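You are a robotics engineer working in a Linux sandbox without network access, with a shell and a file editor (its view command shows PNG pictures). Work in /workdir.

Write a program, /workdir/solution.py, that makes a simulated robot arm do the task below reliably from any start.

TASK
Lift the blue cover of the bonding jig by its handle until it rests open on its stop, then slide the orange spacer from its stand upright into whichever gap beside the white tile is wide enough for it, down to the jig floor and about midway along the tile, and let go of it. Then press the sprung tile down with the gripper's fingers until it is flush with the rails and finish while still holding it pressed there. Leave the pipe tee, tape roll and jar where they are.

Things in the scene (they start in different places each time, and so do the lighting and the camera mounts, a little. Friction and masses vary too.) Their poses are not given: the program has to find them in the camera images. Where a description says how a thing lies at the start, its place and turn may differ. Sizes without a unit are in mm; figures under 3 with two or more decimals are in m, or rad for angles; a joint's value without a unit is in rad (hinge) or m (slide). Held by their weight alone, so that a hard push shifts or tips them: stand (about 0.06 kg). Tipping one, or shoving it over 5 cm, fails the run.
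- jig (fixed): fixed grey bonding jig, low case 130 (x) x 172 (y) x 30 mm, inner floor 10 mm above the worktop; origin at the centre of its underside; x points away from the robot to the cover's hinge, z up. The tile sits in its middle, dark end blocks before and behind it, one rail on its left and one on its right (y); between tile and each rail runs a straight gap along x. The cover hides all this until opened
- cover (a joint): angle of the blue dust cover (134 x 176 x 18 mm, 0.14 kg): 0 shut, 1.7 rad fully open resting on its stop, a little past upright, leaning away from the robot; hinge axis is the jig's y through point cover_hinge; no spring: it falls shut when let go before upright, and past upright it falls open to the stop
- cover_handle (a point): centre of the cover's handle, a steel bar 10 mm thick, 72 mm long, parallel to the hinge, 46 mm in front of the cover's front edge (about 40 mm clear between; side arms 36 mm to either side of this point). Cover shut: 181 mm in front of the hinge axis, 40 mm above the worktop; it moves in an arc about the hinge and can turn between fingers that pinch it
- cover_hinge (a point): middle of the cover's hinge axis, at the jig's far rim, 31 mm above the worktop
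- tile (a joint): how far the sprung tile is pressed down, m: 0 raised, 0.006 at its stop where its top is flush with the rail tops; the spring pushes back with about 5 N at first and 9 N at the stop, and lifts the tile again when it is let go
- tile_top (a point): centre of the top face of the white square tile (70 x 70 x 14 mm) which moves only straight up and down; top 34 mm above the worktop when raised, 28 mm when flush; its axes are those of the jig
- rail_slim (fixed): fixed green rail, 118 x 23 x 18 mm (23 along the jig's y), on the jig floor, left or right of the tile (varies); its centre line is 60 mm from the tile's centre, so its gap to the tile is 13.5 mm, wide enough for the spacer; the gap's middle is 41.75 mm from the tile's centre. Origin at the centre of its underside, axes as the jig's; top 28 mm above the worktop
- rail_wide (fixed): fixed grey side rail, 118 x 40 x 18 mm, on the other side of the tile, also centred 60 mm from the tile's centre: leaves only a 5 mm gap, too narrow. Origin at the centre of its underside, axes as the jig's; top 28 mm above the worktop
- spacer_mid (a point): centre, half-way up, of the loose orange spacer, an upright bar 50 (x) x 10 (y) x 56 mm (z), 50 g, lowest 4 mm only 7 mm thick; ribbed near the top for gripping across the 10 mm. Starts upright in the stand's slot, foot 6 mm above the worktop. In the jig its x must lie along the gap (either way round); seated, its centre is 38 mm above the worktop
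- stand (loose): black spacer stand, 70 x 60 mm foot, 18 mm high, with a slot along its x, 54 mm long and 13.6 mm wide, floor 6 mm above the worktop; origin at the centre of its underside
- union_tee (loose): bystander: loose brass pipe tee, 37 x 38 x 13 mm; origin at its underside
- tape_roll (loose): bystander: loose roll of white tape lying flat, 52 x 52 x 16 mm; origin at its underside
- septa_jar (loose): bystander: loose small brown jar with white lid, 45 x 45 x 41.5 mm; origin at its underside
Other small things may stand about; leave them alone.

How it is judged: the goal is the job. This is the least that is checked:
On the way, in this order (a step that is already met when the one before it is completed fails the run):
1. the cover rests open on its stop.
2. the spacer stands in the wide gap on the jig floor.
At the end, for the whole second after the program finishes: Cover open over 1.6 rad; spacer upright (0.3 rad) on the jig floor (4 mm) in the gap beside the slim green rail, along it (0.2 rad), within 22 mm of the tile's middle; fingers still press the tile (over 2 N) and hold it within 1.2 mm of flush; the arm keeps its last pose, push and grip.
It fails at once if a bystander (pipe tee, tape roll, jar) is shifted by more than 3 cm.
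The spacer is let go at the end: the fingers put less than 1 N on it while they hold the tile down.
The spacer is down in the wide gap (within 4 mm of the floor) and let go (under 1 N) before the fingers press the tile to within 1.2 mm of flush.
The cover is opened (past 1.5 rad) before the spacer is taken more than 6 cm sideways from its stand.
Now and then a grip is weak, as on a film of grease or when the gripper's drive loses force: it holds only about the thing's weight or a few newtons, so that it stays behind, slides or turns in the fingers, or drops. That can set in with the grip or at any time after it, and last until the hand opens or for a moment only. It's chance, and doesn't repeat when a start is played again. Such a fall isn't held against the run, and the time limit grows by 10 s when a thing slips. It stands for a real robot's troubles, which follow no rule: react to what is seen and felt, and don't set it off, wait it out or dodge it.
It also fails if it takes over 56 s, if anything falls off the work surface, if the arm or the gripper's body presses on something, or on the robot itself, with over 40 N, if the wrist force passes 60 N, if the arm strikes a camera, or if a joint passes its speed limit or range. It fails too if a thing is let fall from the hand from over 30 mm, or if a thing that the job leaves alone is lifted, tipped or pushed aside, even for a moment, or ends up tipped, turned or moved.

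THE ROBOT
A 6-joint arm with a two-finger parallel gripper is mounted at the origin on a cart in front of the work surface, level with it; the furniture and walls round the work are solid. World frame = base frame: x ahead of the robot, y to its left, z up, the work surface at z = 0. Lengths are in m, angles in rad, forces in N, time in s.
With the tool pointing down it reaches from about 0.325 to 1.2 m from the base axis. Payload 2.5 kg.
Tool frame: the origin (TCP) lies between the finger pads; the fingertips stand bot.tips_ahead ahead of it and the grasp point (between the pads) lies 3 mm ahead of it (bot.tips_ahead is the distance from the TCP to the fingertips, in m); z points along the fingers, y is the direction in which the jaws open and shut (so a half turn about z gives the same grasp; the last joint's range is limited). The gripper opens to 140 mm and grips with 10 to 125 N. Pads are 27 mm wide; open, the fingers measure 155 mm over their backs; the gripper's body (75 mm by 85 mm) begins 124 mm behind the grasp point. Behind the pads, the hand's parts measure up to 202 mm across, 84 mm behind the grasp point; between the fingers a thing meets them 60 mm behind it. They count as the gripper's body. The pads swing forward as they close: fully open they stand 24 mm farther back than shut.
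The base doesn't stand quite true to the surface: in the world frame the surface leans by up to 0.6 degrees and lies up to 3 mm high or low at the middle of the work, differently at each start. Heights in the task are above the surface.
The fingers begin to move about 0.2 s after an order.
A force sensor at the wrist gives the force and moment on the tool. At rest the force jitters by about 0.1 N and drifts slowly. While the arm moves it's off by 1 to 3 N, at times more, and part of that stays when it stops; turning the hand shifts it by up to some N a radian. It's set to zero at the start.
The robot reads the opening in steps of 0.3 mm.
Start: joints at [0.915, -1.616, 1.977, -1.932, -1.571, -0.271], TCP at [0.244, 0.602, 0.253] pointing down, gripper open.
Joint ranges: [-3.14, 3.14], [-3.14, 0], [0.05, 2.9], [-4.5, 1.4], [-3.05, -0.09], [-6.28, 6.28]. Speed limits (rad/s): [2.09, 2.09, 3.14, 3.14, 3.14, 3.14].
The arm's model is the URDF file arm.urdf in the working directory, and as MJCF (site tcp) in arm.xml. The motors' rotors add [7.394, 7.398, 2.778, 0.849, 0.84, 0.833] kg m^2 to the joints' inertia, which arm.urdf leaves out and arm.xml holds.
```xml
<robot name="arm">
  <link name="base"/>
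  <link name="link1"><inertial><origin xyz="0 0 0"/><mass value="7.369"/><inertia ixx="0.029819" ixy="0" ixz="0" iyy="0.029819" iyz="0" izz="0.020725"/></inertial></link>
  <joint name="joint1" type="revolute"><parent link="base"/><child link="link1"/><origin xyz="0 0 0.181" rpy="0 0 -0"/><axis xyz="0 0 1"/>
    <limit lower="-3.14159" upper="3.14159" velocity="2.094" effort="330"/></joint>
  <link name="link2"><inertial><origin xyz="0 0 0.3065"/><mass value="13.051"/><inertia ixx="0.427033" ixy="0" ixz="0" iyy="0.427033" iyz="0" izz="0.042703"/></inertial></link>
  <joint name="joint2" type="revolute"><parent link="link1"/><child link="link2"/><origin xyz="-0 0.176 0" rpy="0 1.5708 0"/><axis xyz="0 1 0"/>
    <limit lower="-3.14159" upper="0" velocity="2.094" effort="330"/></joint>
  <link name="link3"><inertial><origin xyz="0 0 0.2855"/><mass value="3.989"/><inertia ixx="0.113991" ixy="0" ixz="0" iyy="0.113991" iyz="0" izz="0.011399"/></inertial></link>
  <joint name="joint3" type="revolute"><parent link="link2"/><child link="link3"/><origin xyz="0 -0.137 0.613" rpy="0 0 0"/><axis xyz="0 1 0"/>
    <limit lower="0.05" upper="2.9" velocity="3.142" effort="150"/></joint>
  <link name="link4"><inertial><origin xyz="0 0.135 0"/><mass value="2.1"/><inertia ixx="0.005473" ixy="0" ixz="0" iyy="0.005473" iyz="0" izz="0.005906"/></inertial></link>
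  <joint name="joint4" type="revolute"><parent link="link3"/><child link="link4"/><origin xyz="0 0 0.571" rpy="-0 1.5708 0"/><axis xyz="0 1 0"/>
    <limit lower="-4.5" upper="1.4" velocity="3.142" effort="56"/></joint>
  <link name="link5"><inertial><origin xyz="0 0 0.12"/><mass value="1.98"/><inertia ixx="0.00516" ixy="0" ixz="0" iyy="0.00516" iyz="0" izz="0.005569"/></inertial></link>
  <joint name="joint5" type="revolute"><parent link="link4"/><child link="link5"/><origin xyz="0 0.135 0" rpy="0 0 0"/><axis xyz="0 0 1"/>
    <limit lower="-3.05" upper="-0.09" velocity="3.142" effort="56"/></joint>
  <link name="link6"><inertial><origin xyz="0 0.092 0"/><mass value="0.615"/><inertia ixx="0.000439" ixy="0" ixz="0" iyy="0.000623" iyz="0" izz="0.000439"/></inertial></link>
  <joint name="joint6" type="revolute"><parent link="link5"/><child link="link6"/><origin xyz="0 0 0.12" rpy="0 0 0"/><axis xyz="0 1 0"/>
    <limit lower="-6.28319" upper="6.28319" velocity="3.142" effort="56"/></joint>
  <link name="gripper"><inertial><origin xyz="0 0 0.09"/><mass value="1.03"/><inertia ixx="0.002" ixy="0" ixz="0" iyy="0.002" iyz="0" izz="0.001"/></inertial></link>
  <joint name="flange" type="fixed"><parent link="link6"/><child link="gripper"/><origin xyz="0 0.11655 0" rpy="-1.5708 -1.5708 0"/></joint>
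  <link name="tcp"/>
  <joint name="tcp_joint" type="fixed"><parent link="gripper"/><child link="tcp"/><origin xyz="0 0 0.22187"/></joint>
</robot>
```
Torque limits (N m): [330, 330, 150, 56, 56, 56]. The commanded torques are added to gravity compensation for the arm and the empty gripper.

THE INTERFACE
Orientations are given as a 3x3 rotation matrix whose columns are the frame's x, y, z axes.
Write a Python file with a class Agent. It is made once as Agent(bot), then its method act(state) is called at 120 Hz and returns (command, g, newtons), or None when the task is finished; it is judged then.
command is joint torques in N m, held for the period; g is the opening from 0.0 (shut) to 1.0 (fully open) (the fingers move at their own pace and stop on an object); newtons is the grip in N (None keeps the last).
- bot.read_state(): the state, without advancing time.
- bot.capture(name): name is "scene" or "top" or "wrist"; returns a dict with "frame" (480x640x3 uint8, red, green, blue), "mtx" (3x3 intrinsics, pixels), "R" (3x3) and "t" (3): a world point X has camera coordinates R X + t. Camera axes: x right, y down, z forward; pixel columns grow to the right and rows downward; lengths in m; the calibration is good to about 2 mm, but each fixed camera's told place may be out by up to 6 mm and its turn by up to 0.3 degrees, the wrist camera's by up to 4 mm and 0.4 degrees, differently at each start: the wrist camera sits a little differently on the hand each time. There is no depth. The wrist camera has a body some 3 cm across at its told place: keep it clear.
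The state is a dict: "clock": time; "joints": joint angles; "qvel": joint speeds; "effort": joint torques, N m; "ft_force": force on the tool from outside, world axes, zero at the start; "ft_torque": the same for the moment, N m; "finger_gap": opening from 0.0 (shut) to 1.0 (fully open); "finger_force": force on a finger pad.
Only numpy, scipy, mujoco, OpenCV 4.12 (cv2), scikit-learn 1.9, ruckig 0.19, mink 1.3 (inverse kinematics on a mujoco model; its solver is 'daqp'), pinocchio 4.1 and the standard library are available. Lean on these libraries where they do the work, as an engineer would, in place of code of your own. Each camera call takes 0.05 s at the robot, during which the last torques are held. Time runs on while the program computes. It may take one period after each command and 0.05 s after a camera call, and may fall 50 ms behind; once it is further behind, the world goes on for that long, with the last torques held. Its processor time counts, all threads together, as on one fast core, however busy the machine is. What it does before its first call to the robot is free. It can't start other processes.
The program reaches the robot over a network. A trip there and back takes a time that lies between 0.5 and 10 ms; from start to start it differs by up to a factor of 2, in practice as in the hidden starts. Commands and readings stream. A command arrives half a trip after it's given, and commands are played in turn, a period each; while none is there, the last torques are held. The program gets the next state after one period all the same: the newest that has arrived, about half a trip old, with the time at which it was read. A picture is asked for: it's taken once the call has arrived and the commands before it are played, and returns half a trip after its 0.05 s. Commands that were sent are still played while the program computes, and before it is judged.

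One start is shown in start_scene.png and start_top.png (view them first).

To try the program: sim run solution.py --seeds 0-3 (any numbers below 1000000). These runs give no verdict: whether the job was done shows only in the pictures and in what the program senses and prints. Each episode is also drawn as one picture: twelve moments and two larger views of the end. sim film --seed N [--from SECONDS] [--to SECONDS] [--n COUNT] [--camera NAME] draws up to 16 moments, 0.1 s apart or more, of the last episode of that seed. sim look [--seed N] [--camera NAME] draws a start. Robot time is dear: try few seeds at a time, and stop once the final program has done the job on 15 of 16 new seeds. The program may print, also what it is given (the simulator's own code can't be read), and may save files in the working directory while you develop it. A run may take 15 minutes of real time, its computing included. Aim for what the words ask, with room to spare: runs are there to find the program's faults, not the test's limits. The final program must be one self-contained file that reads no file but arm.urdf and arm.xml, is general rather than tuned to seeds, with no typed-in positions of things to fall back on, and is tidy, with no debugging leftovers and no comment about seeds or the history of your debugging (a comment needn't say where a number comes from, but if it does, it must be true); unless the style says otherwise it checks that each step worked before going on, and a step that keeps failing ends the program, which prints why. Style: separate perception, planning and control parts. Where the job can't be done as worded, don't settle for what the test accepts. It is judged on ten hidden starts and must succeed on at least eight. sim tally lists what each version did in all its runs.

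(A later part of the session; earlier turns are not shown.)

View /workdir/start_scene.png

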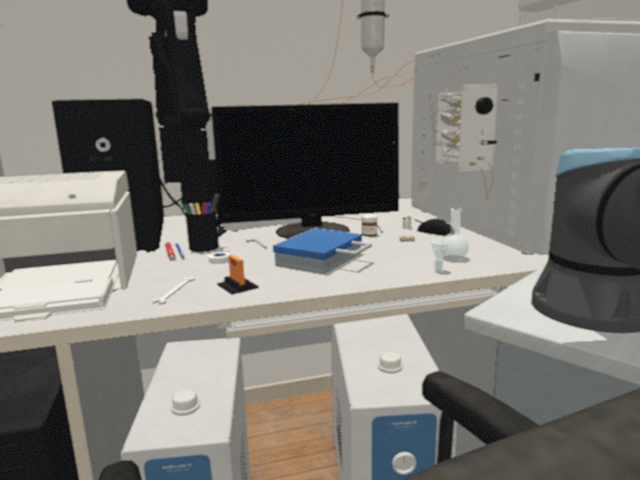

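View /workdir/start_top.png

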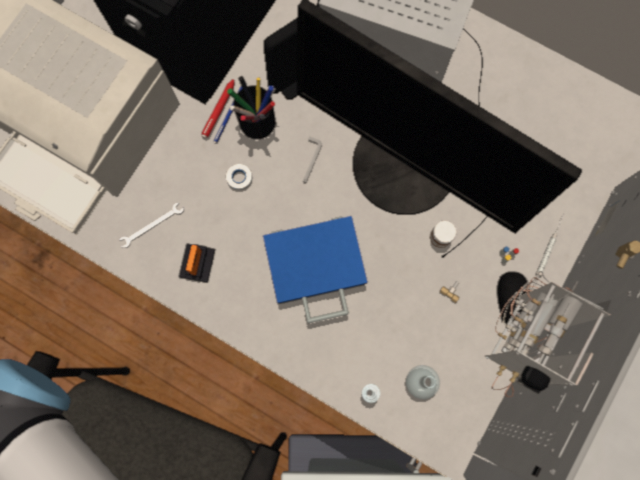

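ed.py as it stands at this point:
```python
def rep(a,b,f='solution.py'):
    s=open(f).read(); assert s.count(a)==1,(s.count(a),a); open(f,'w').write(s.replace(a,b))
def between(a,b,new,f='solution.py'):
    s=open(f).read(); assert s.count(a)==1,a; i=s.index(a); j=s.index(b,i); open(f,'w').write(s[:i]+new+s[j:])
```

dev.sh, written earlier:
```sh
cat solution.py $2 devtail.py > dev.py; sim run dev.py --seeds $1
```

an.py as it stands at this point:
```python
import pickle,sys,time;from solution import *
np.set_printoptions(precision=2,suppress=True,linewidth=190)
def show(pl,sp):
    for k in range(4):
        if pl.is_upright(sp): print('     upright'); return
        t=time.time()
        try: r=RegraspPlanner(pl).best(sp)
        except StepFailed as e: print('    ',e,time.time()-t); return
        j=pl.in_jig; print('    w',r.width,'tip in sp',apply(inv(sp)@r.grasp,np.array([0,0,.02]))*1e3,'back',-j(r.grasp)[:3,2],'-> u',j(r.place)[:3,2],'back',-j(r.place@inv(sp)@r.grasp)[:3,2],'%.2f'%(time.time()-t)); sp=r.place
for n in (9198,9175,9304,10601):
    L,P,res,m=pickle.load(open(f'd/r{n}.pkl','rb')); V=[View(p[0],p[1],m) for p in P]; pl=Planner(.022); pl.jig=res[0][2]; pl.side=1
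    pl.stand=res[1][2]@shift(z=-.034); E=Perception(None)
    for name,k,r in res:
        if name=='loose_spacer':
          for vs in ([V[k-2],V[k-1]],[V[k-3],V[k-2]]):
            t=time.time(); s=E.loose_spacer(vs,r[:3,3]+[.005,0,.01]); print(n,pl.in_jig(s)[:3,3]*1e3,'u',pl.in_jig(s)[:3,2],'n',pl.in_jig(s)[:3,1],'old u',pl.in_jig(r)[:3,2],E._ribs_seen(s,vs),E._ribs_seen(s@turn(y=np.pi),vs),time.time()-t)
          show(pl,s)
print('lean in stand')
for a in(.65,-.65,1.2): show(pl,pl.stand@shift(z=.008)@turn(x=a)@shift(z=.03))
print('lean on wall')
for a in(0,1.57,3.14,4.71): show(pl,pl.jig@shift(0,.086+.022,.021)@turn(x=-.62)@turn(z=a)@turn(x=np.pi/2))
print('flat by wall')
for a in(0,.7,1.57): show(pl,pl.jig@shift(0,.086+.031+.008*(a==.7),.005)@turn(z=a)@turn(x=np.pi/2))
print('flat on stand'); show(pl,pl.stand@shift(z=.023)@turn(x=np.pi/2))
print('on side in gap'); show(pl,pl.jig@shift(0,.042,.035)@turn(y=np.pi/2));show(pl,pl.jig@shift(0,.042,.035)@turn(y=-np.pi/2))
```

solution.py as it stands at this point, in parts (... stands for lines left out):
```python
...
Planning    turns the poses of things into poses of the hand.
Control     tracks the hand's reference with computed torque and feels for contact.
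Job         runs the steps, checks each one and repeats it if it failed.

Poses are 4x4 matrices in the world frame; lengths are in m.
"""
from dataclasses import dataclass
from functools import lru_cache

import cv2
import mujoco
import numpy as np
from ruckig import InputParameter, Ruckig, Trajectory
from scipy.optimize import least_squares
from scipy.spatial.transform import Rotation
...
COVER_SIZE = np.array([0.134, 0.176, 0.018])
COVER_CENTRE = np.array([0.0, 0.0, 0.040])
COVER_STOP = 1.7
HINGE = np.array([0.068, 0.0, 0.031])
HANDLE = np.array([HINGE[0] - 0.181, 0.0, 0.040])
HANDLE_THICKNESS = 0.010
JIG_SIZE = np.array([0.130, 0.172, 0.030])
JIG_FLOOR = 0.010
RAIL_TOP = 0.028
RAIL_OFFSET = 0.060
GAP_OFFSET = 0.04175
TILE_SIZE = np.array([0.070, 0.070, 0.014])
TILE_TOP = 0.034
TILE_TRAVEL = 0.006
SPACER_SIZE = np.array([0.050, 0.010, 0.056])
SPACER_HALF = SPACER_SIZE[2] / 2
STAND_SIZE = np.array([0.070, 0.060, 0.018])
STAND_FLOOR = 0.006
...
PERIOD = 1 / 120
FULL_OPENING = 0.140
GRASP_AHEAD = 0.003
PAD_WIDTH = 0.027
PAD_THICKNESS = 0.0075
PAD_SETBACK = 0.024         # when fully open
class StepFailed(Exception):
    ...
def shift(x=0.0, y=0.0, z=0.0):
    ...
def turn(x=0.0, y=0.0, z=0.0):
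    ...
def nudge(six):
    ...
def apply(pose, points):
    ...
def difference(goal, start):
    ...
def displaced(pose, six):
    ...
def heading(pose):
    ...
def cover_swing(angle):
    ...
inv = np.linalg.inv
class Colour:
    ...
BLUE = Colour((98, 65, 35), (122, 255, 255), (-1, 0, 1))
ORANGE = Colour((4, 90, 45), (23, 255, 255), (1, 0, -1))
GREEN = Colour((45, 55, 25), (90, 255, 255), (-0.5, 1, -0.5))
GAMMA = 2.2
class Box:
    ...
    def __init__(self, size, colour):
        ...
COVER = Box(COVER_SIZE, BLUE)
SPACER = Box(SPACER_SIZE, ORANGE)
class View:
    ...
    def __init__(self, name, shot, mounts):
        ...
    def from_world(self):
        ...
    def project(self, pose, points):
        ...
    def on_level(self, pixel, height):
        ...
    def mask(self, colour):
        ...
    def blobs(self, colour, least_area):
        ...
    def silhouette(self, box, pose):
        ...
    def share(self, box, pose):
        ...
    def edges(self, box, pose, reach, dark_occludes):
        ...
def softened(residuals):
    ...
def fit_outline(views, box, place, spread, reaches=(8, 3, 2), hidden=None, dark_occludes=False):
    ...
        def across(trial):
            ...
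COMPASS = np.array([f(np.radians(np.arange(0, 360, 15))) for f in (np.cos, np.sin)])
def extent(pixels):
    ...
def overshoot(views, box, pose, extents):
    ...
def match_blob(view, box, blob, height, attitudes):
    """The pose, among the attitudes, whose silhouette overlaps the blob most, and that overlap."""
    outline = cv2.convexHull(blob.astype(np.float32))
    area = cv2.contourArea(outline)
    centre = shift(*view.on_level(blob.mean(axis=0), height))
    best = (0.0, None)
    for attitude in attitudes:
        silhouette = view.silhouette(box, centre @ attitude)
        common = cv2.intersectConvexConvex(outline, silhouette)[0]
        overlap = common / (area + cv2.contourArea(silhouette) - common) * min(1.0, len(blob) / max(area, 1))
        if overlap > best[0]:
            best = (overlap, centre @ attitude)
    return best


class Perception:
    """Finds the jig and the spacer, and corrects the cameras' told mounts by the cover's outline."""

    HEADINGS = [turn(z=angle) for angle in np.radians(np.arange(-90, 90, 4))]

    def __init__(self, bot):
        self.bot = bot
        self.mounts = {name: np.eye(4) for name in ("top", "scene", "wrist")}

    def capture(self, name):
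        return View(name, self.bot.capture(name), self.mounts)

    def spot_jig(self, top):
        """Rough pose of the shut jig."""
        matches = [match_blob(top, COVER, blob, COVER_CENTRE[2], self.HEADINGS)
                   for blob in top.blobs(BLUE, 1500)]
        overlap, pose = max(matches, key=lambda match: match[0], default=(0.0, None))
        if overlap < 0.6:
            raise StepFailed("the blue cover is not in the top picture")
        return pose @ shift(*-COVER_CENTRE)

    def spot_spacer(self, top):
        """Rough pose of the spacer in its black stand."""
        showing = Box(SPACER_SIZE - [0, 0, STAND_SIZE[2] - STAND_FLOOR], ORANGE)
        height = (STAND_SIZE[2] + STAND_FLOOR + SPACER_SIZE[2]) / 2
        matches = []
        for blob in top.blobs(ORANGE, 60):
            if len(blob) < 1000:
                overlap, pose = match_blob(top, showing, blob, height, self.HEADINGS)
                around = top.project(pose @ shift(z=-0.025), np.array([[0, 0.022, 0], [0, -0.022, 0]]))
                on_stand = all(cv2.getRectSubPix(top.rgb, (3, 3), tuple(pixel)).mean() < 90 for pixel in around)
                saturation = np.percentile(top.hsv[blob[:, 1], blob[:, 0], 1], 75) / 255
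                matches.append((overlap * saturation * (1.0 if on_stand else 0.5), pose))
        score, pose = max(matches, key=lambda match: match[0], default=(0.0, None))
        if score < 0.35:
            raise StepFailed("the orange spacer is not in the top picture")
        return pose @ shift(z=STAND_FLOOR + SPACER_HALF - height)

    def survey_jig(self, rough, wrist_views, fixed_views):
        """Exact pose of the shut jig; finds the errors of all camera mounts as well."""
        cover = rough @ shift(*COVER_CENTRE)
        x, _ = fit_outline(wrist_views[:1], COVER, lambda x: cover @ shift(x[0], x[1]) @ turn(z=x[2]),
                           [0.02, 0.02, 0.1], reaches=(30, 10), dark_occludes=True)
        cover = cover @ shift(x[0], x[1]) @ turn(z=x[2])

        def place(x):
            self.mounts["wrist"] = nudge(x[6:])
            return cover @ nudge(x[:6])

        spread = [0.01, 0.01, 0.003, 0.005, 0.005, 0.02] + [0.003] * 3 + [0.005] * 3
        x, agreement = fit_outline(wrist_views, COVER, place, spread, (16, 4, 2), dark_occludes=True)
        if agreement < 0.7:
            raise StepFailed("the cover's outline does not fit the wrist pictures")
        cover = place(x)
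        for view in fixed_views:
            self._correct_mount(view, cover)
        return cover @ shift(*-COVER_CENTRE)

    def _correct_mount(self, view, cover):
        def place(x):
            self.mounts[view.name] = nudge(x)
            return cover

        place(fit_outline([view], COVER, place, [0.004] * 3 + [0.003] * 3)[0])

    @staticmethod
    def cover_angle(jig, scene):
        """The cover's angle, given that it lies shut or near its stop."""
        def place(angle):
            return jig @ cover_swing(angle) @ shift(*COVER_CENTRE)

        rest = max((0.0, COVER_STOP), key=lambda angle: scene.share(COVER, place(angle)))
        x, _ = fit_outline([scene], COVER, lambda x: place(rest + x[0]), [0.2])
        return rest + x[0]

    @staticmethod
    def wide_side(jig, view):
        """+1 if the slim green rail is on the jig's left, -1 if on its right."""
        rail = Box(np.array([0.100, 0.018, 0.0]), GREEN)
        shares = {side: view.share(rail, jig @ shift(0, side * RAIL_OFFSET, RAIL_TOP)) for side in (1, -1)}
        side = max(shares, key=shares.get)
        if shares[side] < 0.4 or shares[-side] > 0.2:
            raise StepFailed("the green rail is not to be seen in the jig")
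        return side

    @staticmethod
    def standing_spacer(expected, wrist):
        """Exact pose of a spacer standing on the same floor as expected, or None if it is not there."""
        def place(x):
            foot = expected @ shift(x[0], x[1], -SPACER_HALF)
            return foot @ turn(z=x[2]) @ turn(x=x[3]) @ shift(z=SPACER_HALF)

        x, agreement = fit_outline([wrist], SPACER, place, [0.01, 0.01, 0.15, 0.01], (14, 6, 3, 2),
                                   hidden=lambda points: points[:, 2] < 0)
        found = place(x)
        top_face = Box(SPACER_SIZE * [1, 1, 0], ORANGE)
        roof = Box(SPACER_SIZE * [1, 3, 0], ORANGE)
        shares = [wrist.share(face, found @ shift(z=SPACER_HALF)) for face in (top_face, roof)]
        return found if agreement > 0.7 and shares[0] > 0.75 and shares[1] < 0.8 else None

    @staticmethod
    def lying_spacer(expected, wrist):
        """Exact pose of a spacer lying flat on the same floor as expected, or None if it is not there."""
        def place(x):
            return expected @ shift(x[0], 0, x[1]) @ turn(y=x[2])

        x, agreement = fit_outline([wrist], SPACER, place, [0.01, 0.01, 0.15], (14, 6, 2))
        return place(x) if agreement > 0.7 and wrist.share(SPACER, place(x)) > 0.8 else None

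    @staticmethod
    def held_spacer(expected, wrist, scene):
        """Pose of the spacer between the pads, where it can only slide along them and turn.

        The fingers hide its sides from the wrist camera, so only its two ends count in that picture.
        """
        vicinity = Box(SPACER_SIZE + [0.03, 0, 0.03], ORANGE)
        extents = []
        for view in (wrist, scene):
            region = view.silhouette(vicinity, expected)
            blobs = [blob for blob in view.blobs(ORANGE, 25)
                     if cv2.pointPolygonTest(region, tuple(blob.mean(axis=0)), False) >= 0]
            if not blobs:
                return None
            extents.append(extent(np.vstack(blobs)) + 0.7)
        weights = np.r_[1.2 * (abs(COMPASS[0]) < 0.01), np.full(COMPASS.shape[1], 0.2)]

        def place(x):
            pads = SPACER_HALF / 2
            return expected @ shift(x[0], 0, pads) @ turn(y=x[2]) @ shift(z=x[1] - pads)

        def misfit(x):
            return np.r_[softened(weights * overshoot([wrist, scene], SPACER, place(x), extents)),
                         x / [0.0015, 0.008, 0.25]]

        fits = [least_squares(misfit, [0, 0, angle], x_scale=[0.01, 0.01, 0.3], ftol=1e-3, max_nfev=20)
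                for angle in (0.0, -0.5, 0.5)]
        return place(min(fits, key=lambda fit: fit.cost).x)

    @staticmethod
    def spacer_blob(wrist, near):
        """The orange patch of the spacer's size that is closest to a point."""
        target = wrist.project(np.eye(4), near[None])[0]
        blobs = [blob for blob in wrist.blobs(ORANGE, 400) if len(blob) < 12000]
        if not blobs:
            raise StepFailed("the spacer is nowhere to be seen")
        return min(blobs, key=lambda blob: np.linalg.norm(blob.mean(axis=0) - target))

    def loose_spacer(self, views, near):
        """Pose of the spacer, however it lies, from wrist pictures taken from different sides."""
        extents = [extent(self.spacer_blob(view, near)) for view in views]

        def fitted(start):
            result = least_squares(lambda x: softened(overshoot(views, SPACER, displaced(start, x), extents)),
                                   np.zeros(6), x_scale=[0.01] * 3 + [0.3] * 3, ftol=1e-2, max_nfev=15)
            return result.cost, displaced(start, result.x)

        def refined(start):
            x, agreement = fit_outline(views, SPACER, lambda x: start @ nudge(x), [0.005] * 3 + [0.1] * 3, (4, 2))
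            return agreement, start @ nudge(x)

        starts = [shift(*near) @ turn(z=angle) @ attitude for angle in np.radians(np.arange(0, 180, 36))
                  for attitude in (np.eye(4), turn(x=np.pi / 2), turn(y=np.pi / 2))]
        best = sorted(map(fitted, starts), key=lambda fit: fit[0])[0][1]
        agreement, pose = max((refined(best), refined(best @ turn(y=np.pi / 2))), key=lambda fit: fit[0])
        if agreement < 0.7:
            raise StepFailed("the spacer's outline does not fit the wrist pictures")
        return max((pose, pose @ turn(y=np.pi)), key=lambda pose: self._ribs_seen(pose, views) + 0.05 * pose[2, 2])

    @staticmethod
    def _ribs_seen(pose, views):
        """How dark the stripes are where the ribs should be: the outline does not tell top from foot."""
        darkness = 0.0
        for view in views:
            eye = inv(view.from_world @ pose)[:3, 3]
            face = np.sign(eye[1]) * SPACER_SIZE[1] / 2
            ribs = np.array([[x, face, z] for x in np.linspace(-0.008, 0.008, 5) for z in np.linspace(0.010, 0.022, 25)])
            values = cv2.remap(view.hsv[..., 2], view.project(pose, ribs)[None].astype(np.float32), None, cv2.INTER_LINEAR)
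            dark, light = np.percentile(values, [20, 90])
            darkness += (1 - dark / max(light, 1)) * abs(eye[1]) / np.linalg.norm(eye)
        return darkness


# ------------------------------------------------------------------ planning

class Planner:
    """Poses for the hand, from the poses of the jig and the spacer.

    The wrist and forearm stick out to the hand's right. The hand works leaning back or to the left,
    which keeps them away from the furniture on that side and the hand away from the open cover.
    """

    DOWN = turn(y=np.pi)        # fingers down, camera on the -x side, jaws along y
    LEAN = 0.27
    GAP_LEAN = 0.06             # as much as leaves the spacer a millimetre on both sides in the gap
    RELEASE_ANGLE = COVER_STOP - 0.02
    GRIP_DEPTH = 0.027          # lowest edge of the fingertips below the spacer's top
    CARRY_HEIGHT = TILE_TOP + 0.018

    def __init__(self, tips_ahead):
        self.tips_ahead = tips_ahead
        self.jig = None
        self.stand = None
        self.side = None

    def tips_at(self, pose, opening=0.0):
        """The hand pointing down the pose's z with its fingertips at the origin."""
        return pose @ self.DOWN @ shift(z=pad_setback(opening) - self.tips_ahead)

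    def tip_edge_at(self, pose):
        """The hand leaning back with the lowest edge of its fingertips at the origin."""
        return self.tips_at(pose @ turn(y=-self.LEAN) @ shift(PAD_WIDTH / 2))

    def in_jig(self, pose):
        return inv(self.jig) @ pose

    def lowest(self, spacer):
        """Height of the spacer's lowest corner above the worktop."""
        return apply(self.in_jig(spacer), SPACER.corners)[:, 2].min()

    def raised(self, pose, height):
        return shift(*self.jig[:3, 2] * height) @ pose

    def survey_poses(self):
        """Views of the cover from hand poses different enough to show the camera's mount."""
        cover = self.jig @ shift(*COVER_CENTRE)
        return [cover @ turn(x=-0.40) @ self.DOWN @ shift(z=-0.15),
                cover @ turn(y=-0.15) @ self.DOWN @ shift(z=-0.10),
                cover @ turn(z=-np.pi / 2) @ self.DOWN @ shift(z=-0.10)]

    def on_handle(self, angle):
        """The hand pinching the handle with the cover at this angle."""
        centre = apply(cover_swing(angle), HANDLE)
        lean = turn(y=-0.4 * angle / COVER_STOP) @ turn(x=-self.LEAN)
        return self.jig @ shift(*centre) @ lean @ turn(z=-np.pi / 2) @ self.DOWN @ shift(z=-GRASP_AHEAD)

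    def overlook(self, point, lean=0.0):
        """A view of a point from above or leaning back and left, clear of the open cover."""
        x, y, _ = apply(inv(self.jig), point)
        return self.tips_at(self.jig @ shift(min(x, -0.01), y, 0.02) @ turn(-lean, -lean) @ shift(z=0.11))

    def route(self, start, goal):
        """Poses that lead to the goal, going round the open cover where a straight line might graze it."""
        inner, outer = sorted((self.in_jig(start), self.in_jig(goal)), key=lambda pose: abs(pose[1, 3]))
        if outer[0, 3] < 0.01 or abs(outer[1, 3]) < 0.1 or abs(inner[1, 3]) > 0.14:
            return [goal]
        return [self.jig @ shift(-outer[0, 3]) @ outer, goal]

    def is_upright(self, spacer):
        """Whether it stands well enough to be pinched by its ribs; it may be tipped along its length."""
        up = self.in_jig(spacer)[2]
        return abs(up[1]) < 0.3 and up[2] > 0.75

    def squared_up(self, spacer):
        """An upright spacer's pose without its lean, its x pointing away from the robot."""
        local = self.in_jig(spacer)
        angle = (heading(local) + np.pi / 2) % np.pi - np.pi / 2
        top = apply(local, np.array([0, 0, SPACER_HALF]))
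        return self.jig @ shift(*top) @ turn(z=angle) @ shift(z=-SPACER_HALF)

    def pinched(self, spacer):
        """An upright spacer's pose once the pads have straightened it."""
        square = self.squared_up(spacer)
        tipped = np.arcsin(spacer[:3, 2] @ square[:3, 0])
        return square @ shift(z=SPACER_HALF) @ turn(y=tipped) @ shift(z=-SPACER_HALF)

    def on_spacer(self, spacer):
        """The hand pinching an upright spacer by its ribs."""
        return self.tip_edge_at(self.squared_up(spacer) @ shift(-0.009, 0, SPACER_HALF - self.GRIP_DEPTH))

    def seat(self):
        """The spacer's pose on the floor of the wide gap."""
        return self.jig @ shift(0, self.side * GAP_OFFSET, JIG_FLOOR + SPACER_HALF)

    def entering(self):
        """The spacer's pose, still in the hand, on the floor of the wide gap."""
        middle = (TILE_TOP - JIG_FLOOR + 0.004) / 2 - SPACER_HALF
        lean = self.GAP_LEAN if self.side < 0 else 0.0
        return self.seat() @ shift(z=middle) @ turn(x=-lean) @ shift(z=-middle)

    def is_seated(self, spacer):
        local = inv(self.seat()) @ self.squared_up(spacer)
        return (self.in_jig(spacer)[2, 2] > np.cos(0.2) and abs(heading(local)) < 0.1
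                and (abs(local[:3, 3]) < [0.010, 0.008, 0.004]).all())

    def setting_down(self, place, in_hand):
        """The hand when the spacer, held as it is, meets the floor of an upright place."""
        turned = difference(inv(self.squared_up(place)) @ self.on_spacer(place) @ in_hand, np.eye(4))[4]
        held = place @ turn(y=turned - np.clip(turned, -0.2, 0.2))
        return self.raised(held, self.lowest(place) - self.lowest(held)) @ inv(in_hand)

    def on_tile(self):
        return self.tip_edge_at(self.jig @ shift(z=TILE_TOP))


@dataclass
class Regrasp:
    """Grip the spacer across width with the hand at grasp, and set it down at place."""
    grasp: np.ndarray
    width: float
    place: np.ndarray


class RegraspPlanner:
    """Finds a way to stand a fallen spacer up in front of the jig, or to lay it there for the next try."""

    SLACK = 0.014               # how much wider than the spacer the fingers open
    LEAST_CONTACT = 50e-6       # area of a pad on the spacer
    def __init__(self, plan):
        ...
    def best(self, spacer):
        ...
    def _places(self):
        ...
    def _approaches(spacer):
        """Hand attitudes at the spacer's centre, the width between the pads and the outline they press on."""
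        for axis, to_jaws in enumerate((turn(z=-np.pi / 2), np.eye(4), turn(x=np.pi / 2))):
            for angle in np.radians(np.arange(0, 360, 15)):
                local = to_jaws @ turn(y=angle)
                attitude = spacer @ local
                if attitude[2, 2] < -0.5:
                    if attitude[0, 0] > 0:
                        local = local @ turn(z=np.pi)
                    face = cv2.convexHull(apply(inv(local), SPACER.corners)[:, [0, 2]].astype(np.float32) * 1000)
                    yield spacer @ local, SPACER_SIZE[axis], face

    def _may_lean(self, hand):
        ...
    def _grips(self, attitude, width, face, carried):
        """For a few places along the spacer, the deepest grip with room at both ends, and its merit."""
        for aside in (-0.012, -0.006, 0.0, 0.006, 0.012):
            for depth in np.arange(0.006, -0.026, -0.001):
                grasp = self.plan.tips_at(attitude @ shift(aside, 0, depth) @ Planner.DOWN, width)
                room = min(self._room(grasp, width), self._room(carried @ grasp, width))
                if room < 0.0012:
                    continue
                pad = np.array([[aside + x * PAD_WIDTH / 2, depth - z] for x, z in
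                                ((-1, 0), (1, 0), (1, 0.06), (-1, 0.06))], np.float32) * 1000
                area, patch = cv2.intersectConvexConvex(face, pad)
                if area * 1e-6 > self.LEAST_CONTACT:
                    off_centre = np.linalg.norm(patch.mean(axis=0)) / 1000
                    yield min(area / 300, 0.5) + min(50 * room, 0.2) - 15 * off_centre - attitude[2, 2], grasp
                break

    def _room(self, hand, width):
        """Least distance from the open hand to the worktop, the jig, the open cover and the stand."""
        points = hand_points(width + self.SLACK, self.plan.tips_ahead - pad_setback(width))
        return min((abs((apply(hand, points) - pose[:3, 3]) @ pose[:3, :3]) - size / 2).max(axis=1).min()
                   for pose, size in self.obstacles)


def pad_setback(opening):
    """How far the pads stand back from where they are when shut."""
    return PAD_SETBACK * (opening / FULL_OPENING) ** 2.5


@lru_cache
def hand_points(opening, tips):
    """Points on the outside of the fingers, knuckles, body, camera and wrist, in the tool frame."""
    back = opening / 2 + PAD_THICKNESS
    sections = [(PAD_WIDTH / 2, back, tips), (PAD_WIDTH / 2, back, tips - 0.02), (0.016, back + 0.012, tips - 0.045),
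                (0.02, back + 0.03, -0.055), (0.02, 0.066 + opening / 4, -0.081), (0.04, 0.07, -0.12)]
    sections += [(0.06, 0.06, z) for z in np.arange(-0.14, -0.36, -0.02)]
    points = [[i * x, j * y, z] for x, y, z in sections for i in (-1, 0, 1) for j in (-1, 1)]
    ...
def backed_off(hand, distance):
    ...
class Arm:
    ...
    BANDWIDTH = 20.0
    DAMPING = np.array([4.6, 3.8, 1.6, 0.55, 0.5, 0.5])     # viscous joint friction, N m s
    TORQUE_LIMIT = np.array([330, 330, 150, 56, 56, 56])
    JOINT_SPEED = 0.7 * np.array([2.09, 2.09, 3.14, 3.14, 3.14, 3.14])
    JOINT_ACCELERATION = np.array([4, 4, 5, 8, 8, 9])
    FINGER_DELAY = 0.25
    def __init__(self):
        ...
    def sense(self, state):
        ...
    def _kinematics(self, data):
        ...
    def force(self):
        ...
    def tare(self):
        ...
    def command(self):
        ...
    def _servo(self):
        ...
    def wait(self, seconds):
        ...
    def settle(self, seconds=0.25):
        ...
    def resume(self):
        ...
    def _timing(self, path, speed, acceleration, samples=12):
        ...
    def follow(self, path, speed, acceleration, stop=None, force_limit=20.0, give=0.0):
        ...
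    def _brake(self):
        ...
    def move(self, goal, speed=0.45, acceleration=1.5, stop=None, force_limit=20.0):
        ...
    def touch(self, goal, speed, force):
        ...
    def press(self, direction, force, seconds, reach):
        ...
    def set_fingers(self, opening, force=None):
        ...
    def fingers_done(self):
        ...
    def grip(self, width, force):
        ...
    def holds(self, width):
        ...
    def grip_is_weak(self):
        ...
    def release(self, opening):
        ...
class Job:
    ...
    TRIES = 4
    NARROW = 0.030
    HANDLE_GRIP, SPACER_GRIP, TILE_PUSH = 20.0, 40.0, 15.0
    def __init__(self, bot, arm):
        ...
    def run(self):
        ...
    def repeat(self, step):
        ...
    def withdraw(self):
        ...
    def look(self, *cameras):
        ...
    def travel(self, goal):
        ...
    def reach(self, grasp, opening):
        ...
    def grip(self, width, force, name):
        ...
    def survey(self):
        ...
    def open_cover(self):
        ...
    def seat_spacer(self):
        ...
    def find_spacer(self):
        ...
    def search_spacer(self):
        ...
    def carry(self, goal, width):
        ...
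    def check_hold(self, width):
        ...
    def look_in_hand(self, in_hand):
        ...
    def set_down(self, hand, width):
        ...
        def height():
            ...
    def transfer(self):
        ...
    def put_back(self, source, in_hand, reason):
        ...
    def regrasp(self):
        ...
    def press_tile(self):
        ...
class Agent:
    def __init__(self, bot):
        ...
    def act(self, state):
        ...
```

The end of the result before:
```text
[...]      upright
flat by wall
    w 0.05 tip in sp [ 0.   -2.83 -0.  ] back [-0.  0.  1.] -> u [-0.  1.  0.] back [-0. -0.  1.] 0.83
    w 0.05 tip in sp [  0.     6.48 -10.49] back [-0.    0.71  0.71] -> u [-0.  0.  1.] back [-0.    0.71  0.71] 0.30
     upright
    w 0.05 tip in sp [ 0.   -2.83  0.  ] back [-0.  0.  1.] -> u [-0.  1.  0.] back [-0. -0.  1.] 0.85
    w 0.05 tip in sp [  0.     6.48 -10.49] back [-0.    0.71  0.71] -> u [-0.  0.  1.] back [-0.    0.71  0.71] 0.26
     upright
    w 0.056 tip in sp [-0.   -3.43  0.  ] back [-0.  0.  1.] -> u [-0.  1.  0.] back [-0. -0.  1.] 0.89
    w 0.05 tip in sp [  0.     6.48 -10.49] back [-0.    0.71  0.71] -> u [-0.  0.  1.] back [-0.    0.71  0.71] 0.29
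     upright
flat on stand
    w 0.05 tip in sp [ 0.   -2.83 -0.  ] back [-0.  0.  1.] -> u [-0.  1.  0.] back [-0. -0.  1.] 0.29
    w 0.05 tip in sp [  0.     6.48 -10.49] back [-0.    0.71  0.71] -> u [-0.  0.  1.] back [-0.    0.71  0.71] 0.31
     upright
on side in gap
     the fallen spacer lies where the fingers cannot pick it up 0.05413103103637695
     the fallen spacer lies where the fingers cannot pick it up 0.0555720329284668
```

```bash
cd /workdir; cat > e9.py <<'E'
from ed import *
between("        extents = [extent(self.spacer_blob","        if agreement < 0.7:\n            raise StepFailed(\"the spacer's outline",'''        extents = [extent(self.spacer_blob(view, near)) for view in views]

        def fitted(start, tolerance):
            def misfit(x):
                return np.r_[softened(overshoot(views, SPACER, displaced(start, x[:6]), extents) - x[6]), x[6] - 1]

            result = least_squares(misfit, np.zeros(7), x_scale=[0.01] * 3 + [0.3] * 3 + [1], ftol=tolerance, max_nfev=20)
            return result.cost, displaced(start, result.x[:6])

        starts = [shift(*near) @ turn(z=angle) @ attitude for angle in np.radians(np.arange(0, 180, 36))
                  for attitude in (np.eye(4), turn(x=np.pi / 2), turn(y=np.pi / 2))]
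        likely = sorted((fitted(start, 0.03) for start in starts), key=lambda fit: fit[0])[:3]
        _, rough = min((fitted(pose @ turn(y=angle), 1e-3) for _, pose in likely for angle in (0, np.pi / 2)),
                       key=lambda fit: fit[0])
        x, agreement = fit_outline(views, SPACER, lambda x: rough @ nudge(x), [0.005] * 3 + [0.1] * 3, (4, 2))
        pose = rough @ nudge(x)
''')
between("        for aside in (-0.012, -0.006","def pad_setback",'''        depths = np.arange(0.006, -0.026, -0.001)
        for aside in (-0.012, -0.006, 0.0, 0.006, 0.012):
            level = self.plan.tips_at(attitude @ shift(aside) @ Planner.DOWN, width)
            rooms = np.minimum(self._rooms(level, width, depths), self._rooms(carried @ level, width, depths))
            if rooms.max() < self.LEAST_ROOM:
                continue
            k = np.argmax(rooms >= self.LEAST_ROOM)
            pad = [[aside + x * PAD_WIDTH / 2, depths[k] - z] for x, z in ((-1, 0), (1, 0), (1, 0.06), (-1, 0.06))]
            area, patch = cv2.intersectConvexConvex(face, np.array(pad, np.float32) * 1000)
            if area > self.LEAST_CONTACT:
                off_centre = np.linalg.norm(patch.mean(axis=0))
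                merit = min(area / 300, 0.5) + min(50 * rooms[k], 0.2) - 0.015 * off_centre - attitude[2, 2]
                yield merit, level @ shift(z=depths[k])

    def _rooms(self, hand, width, depths):
        """Least distance from the open hand to any obstacle, with the hand advanced by each depth."""
        points = hand_points(width + self.SLACK, self.plan.tips_ahead - pad_setback(width))
        points = apply(hand, points) + depths[:, None, None] * hand[:3, 2]
        return np.min([(abs(apply(inv(pose), points)) - size / 2).max(axis=2).min(axis=1)
                       for pose, size in self.obstacles], axis=0)


''')
rep("    LEAST_CONTACT = 50e-6       # area of a pad on the spacer","    LEAST_ROOM = 0.0012\n    LEAST_CONTACT = 50          # mm^2 of a pad on the spacer")
rep("and the outline they press on.","and the outline they press on, in mm.")
rep("@lru_cache\n",""); rep("from functools import lru_cache\n","")
E
python e9.py; sed -i 's/\[V\[k-3\],V\[k-2\]\])/[V[k-3],V[k-2]],[V[k-3],V[k-1]])/' an.py; python an.py | head -36 | cut -c1-190
```

```text
9198 [-70.34 126.87   4.82] u [-1.    0.03  0.02] n [0.02 0.02 1.  ] old u [-1.    0.03  0.02] 0.6504880966650226 0.011210720383587919 0.18695402145385742
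9198 [-70.8  127.14   5.57] u [-1.    0.02  0.05] n [-0.05  0.01 -1.  ] old u [-1.    0.03  0.02] 0.7196966556328959 0.330420366969287 0.16813039779663086
9198 [-70.51 127.27   6.49] u [-0.99  0.02  0.14] n [ 0.14 -0.02  0.99] old u [-1.    0.03  0.02] 0.6556622282308103 0.31155459270165314 0.1621711254119873
    w 0.05 tip in sp [ 0.   -2.83  6.  ] back [ 0.14 -0.02  0.99] -> u [-0.  1.  0.] back [-0.  0.  1.] 0.22
    w 0.05 tip in sp [  0.     6.48 -10.49] back [-0.    0.71  0.71] -> u [ 0. -0.  1.] back [-0.    0.71  0.71] 0.38
     upright
9175 [ -0.29 181.48   4.81] u [0.3  0.95 0.01] n [-0.02 -0.    1.  ] old u [0.3  0.95 0.01] 0.6732184521055183 0.17010309050582895 0.20173954963684082
9175 [ -0.28 181.49   4.84] u [0.3  0.95 0.01] n [-0.01 -0.01  1.  ] old u [0.3  0.95 0.01] 0.6952624952553975 0.12639488818917033 0.14931154251098633
9175 [  0.17 181.67   4.35] u [0.29 0.96 0.04] n [ 0.13 -0.08  0.99] old u [0.3  0.95 0.01] 0.7302687662881242 0.36806008458129486 0.17569994926452637
    w 0.056 tip in sp [-0.11 -0.41  0.  ] back [-0.12  0.    0.99] -> u [0. 1. 0.] back [-0.26 -0.    0.97] 0.21
    w 0.05 tip in sp [  0.     6.48 -10.49] back [-0.    0.71  0.71] -> u [-0.  0.  1.] back [-0.    0.71  0.71] 0.46
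     upright
9304 [ 1.22 19.2  39.29] u [-0.   -1.   -0.01] n [-0.02 -0.01  1.  ] old u [-0.   -1.   -0.01] 0.563817993641148 0.006359081452681431 0.22308850288391113
9304 [ 0.99 19.59 39.84] u [-0.   -1.   -0.02] n [-0.01 -0.02  1.  ] old u [-0.   -1.   -0.01] 0.7141265318579465 0.010041817768539412 0.21925830841064453
9304 [ 1.46 19.81 39.37] u [-0.   -1.   -0.01] n [ 0.09 -0.01  1.  ] old u [-0.   -1.   -0.01] 0.6381286660384922 0.012477341422051216 0.2248554229736328
    w 0.056 tip in sp [ 0.   -2.43 -0.  ] back [ 0.09 -0.01  1.  ] -> u [0. 1. 0.] back [ 0. -0.  1.] 0.28
    w 0.05 tip in sp [  0.     6.48 -10.49] back [-0.    0.71  0.71] -> u [-0. -0.  1.] back [-0.    0.71  0.71] 0.39
     upright
10601 [ 21.98 101.9   25.83] u [ 0.99  0.13 -0.02] n [-0.13  0.99  0.03] old u [0.1  0.02 1.  ] 0.19888831222284803 0.012635221217360873 0.24660611152648926
10601 [ 22.24 101.76  25.46] u [ 0.99  0.12 -0.03] n [-0.12  0.99  0.02] old u [0.1  0.02 1.  ] 0.1920717814417505 0.012242066045954021 0.2621729373931885
10601 [ 21.58 101.57  25.4 ] u [0.12 0.02 0.99] n [-0.12  0.99 -0.01] old u [0.1  0.02 1.  ] 0.022662519056911554 0.0048240484497395365 0.2176649570465088
     upright
lean in stand
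    w 0.05 tip in sp [ 0.    0.12 -8.36] back [-0.05  0.13  0.99] -> u [-0.  0.  1.] back [-0.    0.71  0.71] 0.15
     upright
    w 0.05 tip in sp [ 0.   -0.12 -8.36] back [ 0.05 -0.13  0.99] -> u [-0.  0.  1.] back [0.   0.71 0.71] 0.42
     upright
    w 0.05 tip in sp [0.   0.54 6.36] back [-0.04  0.1   0.99] -> u [-0.  1.  0.] back [-0.    0.26  0.97] 0.39
    w 0.05 tip in sp [  0.     6.48 -10.49] back [-0.    0.71  0.71] -> u [-0.  0.  1.] back [-0.    0.71  0.71] 0.49
     upright
lean on wall
    w 0.05 tip in sp [-0.    0.16  0.04] back [-0.    0.35  0.94] -> u [-0.  1.  0.] back [-0.    0.26  0.97] 0.31
    w 0.05 tip in sp [  0.     6.48 -10.49] back [-0.    0.71  0.71] -> u [-0.  0.  1.] back [-0.    0.71  0.71] 0.38
     upright
    w 0.056 tip in sp [ 0.11 -0.41 -0.  ] back [-0.    0.35  0.94] -> u [-0.  1.  0.] back [ 0.26 -0.    0.97] 0.28
    w 0.05 tip in sp [  0.     6.48 -10.49] back [-0.    0.71  0.71] -> u [-0.  0.  1.] back [-0.    0.71  0.71] 0.33
```

```bash
cd /workdir; sed -i "s/^MODES=.*/MODES=[(-.024,'stand'),(.048,.165),(.14,.16),(-.05,.19)]/" fault.py; sh dev.sh 20,34,21,22 fault.py
```

```text
seed 20: ran (46.05 s, 0.26 s of it while the program computed)
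  peaks (forces smoothed over 0.04 s; joint_speed as a share of its limit): {'wrist_N': 22.24, 'joint_speed': 0.7}
  printed:
      [4.8] survey_jig [536.5 -24.2   1.  -11.   -6.9  40.3] agree 0.96 cpu 0.14
      [4.8] spot_spacer [502.6 217.6  34.    0.    0.  384. ] agree 0.96 cpu 0.02
      [13.2] cover_angle 1.692772201791039 agree 0.89 cpu 0.04
      [13.2] wide_side -1 agree 0.89 cpu 0.00
      [14.6] standing_spacer [ 2.3 -1.3 -0.   2.5  0.1 72.9] agree 1.00 cpu 0.04
    FAULT stand [-0.023   0.241   0.0855]
      [17.9] held_spacer None agree 1.00 cpu 0.00
    18.0 s, seat_spacer: the spacer slipped out of the fingers
      [19.7] standing_spacer None agree 0.93 cpu 0.04
      [22.4] loose_spacer [ 498.1  227.7   33.8 -598.3 -148.2  435.3] agree 0.83 cpu 0.18
      regrasp of [-0.028   0.2529  0.0359] up [ 0.0087 -0.5633  0.8262] w 0.05 back [ 0.0667 -0.1737  0.9825] -> u [-0.  0.  1.] back [0.     0.7071 0.7071] cpu 0.42
      [29.8] set_down short 1.6 F [-1.   0.5  4. ]
      [32.8] standing_spacer [-0.4  0.9 -0.   8.8  0.   7. ] agree 1.00 cpu 0.02
      [36.1] held_spacer [  0.3   0.    0.7  -0.  -74.5  -0. ] agree 1.00 cpu 0.02
      [37.6] held_spacer [  0.1  -0.    0.2  -0.  -66.8   0. ] agree 1.00 cpu 0.02
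      [39.6] set_down short -0.1 F [-1.3  0.2  3.4]
      [41.2] standing_spacer [ -0.4  -0.7  -0.  -15.9  -0.    0.3] agree 1.00 cpu 0.04
    The tile is held down 6.2 mm with 15 N.
    Done after 44.8 s.
    max track err 1.7 at 8.4
    log 13556
seed 34: ran (65.34 s, 0.53 s of it while the program computed)
  peaks (forces smoothed over 0.04 s; joint_speed as a share of its limit): {'wrist_N': 21.81, 'joint_speed': 0.7}
  printed:
      [4.7] survey_jig [550.9  48.2  -3.6   0.9   1.2  91.3] agree 0.96 cpu 0.13
      [4.7] spot_spacer [478.4 298.6  34.    0.    0.  453.8] agree 0.96 cpu 0.02
      [13.1] cover_angle 1.6921772905731123 agree 0.91 cpu 0.02
      [13.1] wide_side -1 agree 0.91 cpu 0.00
      [14.5] standing_spacer [  1.9   0.2  -0.    3.3  -0.  -29.4] agree 1.00 cpu 0.04
      [17.8] held_spacer [  0.1  -0.    0.2  -0.  -43.2  -0. ] agree 1.00 cpu 0.02
    FAULT 0.165 [-0.0347  0.1649  0.1058]
    19.1 s, seat_spacer: the spacer slipped out of the fingers
      [22.7] loose_spacer [ 561.7  154.5   22.7 -251.6 1569.5  300.7] agree 0.95 cpu 0.25
      regrasp of [0.0204 0.1049 0.0261] up [-0.9994  0.0322 -0.0099] w 0.056 back [-0.1688  0.6628  0.7295] -> u [-1.  0.  0.] back [0.     0.7071 0.7071] cpu 0.04
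      [31.4] set_down short 2.0 F [-1.2  0.4  3.4]
      [32.6] lying_spacer [  0.5   0.   -0.2  -0.  -15.2   0. ] agree 0.99 cpu 0.02
      regrasp of [-0.1228  0.0595  0.005 ] up [-0.  1.  0.] w 0.05 back [-0. -0.  1.] -> u [-0.  1.  0.] back [-0.  0.  1.] cpu 0.50
      [40.0] set_down short 0.6 F [-0.6 -0.1  2.7]
      [41.2] lying_spacer [ 0.3  0.  -0.2  0.  -5.3 -0. ] agree 1.00 cpu 0.04
      regrasp of [-0.1233  0.0598  0.005 ] up [-0.  1.  0.] w 0.05 back [0.0037 0.7071 0.7071] -> u [-0.  0.  1.] back [-0.      0.7071  0.7071] cpu 0.53
      [49.2] set_down short 1.1 F [-0.8  0.8  4.1]
      [52.2] standing_spacer [  0.8  -0.8  -0.  -19.6   0.1  -5.5] agree 1.00 cpu 0.04
      [55.5] held_spacer [  0.2  -0.    0.6  -0.  -88.5  -0. ] agree 1.00 cpu 0.02
      [57.0] held_spacer [  0.4   0.    0.7  -0.  -50.7  -0. ] agree 1.00 cpu 0.03
      [59.0] set_down short 0.1 F [-0.8  0.2  2.9]
      [60.5] standing_spacer [ -0.4   1.   -0.  -34.4  -0.1   4.9] agree 1.00 cpu 0.04
    The tile is held down 6.1 mm with 15 N.
    Done after 64.0 s.
    max track err 1.7 at 8.2
    log 13910
seed 21: ran (56.88 s, 0.51 s of it while the program computed)
  peaks (forces smoothed over 0.04 s; joint_speed as a share of its limit): {'wrist_N': 21.55, 'joint_speed': 0.7}
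  printed:
      [4.5] survey_jig [ 527.   131.2    1.4   -6.5    7.2 -160.6] agree 0.95 cpu 0.14
      [4.5] spot_spacer [ 530.1  310.9   34.     0.     0.  -104.7] agree 0.95 cpu 0.02
      [12.9] cover_angle 1.7118702516848958 agree 0.92 cpu 0.01
      [12.9] wide_side -1 agree 0.92 cpu 0.00
      [14.1] standing_spacer [  0.8  -0.9  -0.   -3.9   0.  -22.8] agree 1.00 cpu 0.03
      [17.4] held_spacer [  0.6   0.   -0.1  -0.  -49.6  -0. ] agree 1.00 cpu 0.08
    FAULT 0.16 [-0.025   0.1587  0.1058]
    18.4 s, seat_spacer: the spacer slipped out of the fingers
      [21.9] loose_spacer [ 527.8  251.2    6.5 1562.1  -61.   -75.1] agree 0.98 cpu 0.26
      regrasp of [-0.0184  0.1185  0.0058] up [-0.0015  1.      0.0015] w 0.05 back [0.0013 0.0016 1.    ] -> u [0. 1. 0.] back [-0.  0.  1.] cpu 0.38
      [30.3] set_down short 1.4 F [-1.2  0.   3.8]
      [31.4] lying_spacer [ 0.4  0.  -0.8  0.   3.3  0. ] agree 0.94 cpu 0.04
      regrasp of [-0.1234 -0.0134  0.005 ] up [-0.  1.  0.] w 0.05 back [-0.0023  0.7071  0.7071] -> u [ 0. -0.  1.] back [-0.      0.7071  0.7071] cpu 0.49
      [40.6] set_down short 0.7 F [-0.5  0.6  4.4]
      [43.8] standing_spacer [  0.7   0.6  -0.  -14.1   0.   -3.8] agree 1.00 cpu 0.02
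      [47.0] held_spacer [  1.1   0.   -0.2   0.  -86.8   0. ] agree 1.00 cpu 0.03
      [48.4] held_spacer [  0.6   0.   -0.1  -0.  -50.6  -0. ] agree 1.00 cpu 0.02
      [50.4] set_down short 0.2 F [-1.1  0.9  3.5]
      [52.0] standing_spacer [-0.1 -1.8 -0.   1.2 -0.  -9.6] agree 1.00 cpu 0.03
    The tile is held down 6.1 mm with 15 N.
    Done after 55.6 s.
    max track err 1.8 at 8.0
    log 13812
seed 22: ran (48.13 s, 0.34 s of it while the program computed)
  peaks (forces smoothed over 0.04 s; joint_speed as a share of its limit): {'wrist_N': 22.23, 'joint_speed': 0.7}
  printed:
      [4.9] survey_jig [531.6 -47.8  -1.2  -6.5   3.4  98.4] agree 0.96 cpu 0.13
      [4.9] spot_spacer [552.3 182.6  34.    0.    0.   34.9] agree 0.96 cpu 0.02
      [13.2] cover_angle 1.6783064161646835 agree 0.93 cpu 0.02
      [13.2] wide_side -1 agree 0.93 cpu 0.00
      [15.0] standing_spacer [ 3.2 -1.2 -0.  -0.4 -0.  41.9] agree 1.00 cpu 0.05
      [18.4] held_spacer [  0.    0.    0.4   0.  -37.6   0. ] agree 1.00 cpu 0.03
    FAULT 0.19 [-0.0003  0.1885  0.1058]
    20.1 s, seat_spacer: the spacer slipped out of the fingers
      [23.6] loose_spacer [  517.5    81.      4.    240.  -2070.3 -2127.3] agree 0.95 cpu 0.25
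      regrasp of [-0.0013  0.1296  0.006 ] up [-0.0057  0.9994  0.0328] w 0.05 back [-0.0936  0.6771  0.7299] -> u [-0. -0.  1.] back [-0.      0.7071  0.7071] cpu 0.48
      [32.0] set_down short 1.1 F [-0.6  0.6  2.8]
      [35.0] standing_spacer [  0.3   1.1  -0.  -13.9  -0.1  10.4] agree 1.00 cpu 0.03
      [38.2] held_spacer [  1.1   0.   -0.4  -0.  -68.    0. ] agree 1.00 cpu 0.02
      [39.7] held_spacer [  0.2   0.    1.    0.  -46.1   0. ] agree 1.00 cpu 0.04
      [41.7] set_down short 0.0 F [-1.1  0.2  4.5]
      [43.2] standing_spacer [ -0.3   0.5  -0.  -19.    0.   -1. ] agree 1.00 cpu 0.05
    The tile is held down 6.1 mm with 15 N.
    Done after 46.8 s.
    max track err 1.6 at 8.4
    log 13702
seed 20 drawn, picture: /workdir/pics/film_24_20.png
seed 21 drawn, picture: /workdir/pics/film_24_21.png
seed 22 drawn, picture: /workdir/pics/film_24_22.png
seed 34 drawn, picture: /workdir/pics/film_24_34.png
4 run
```

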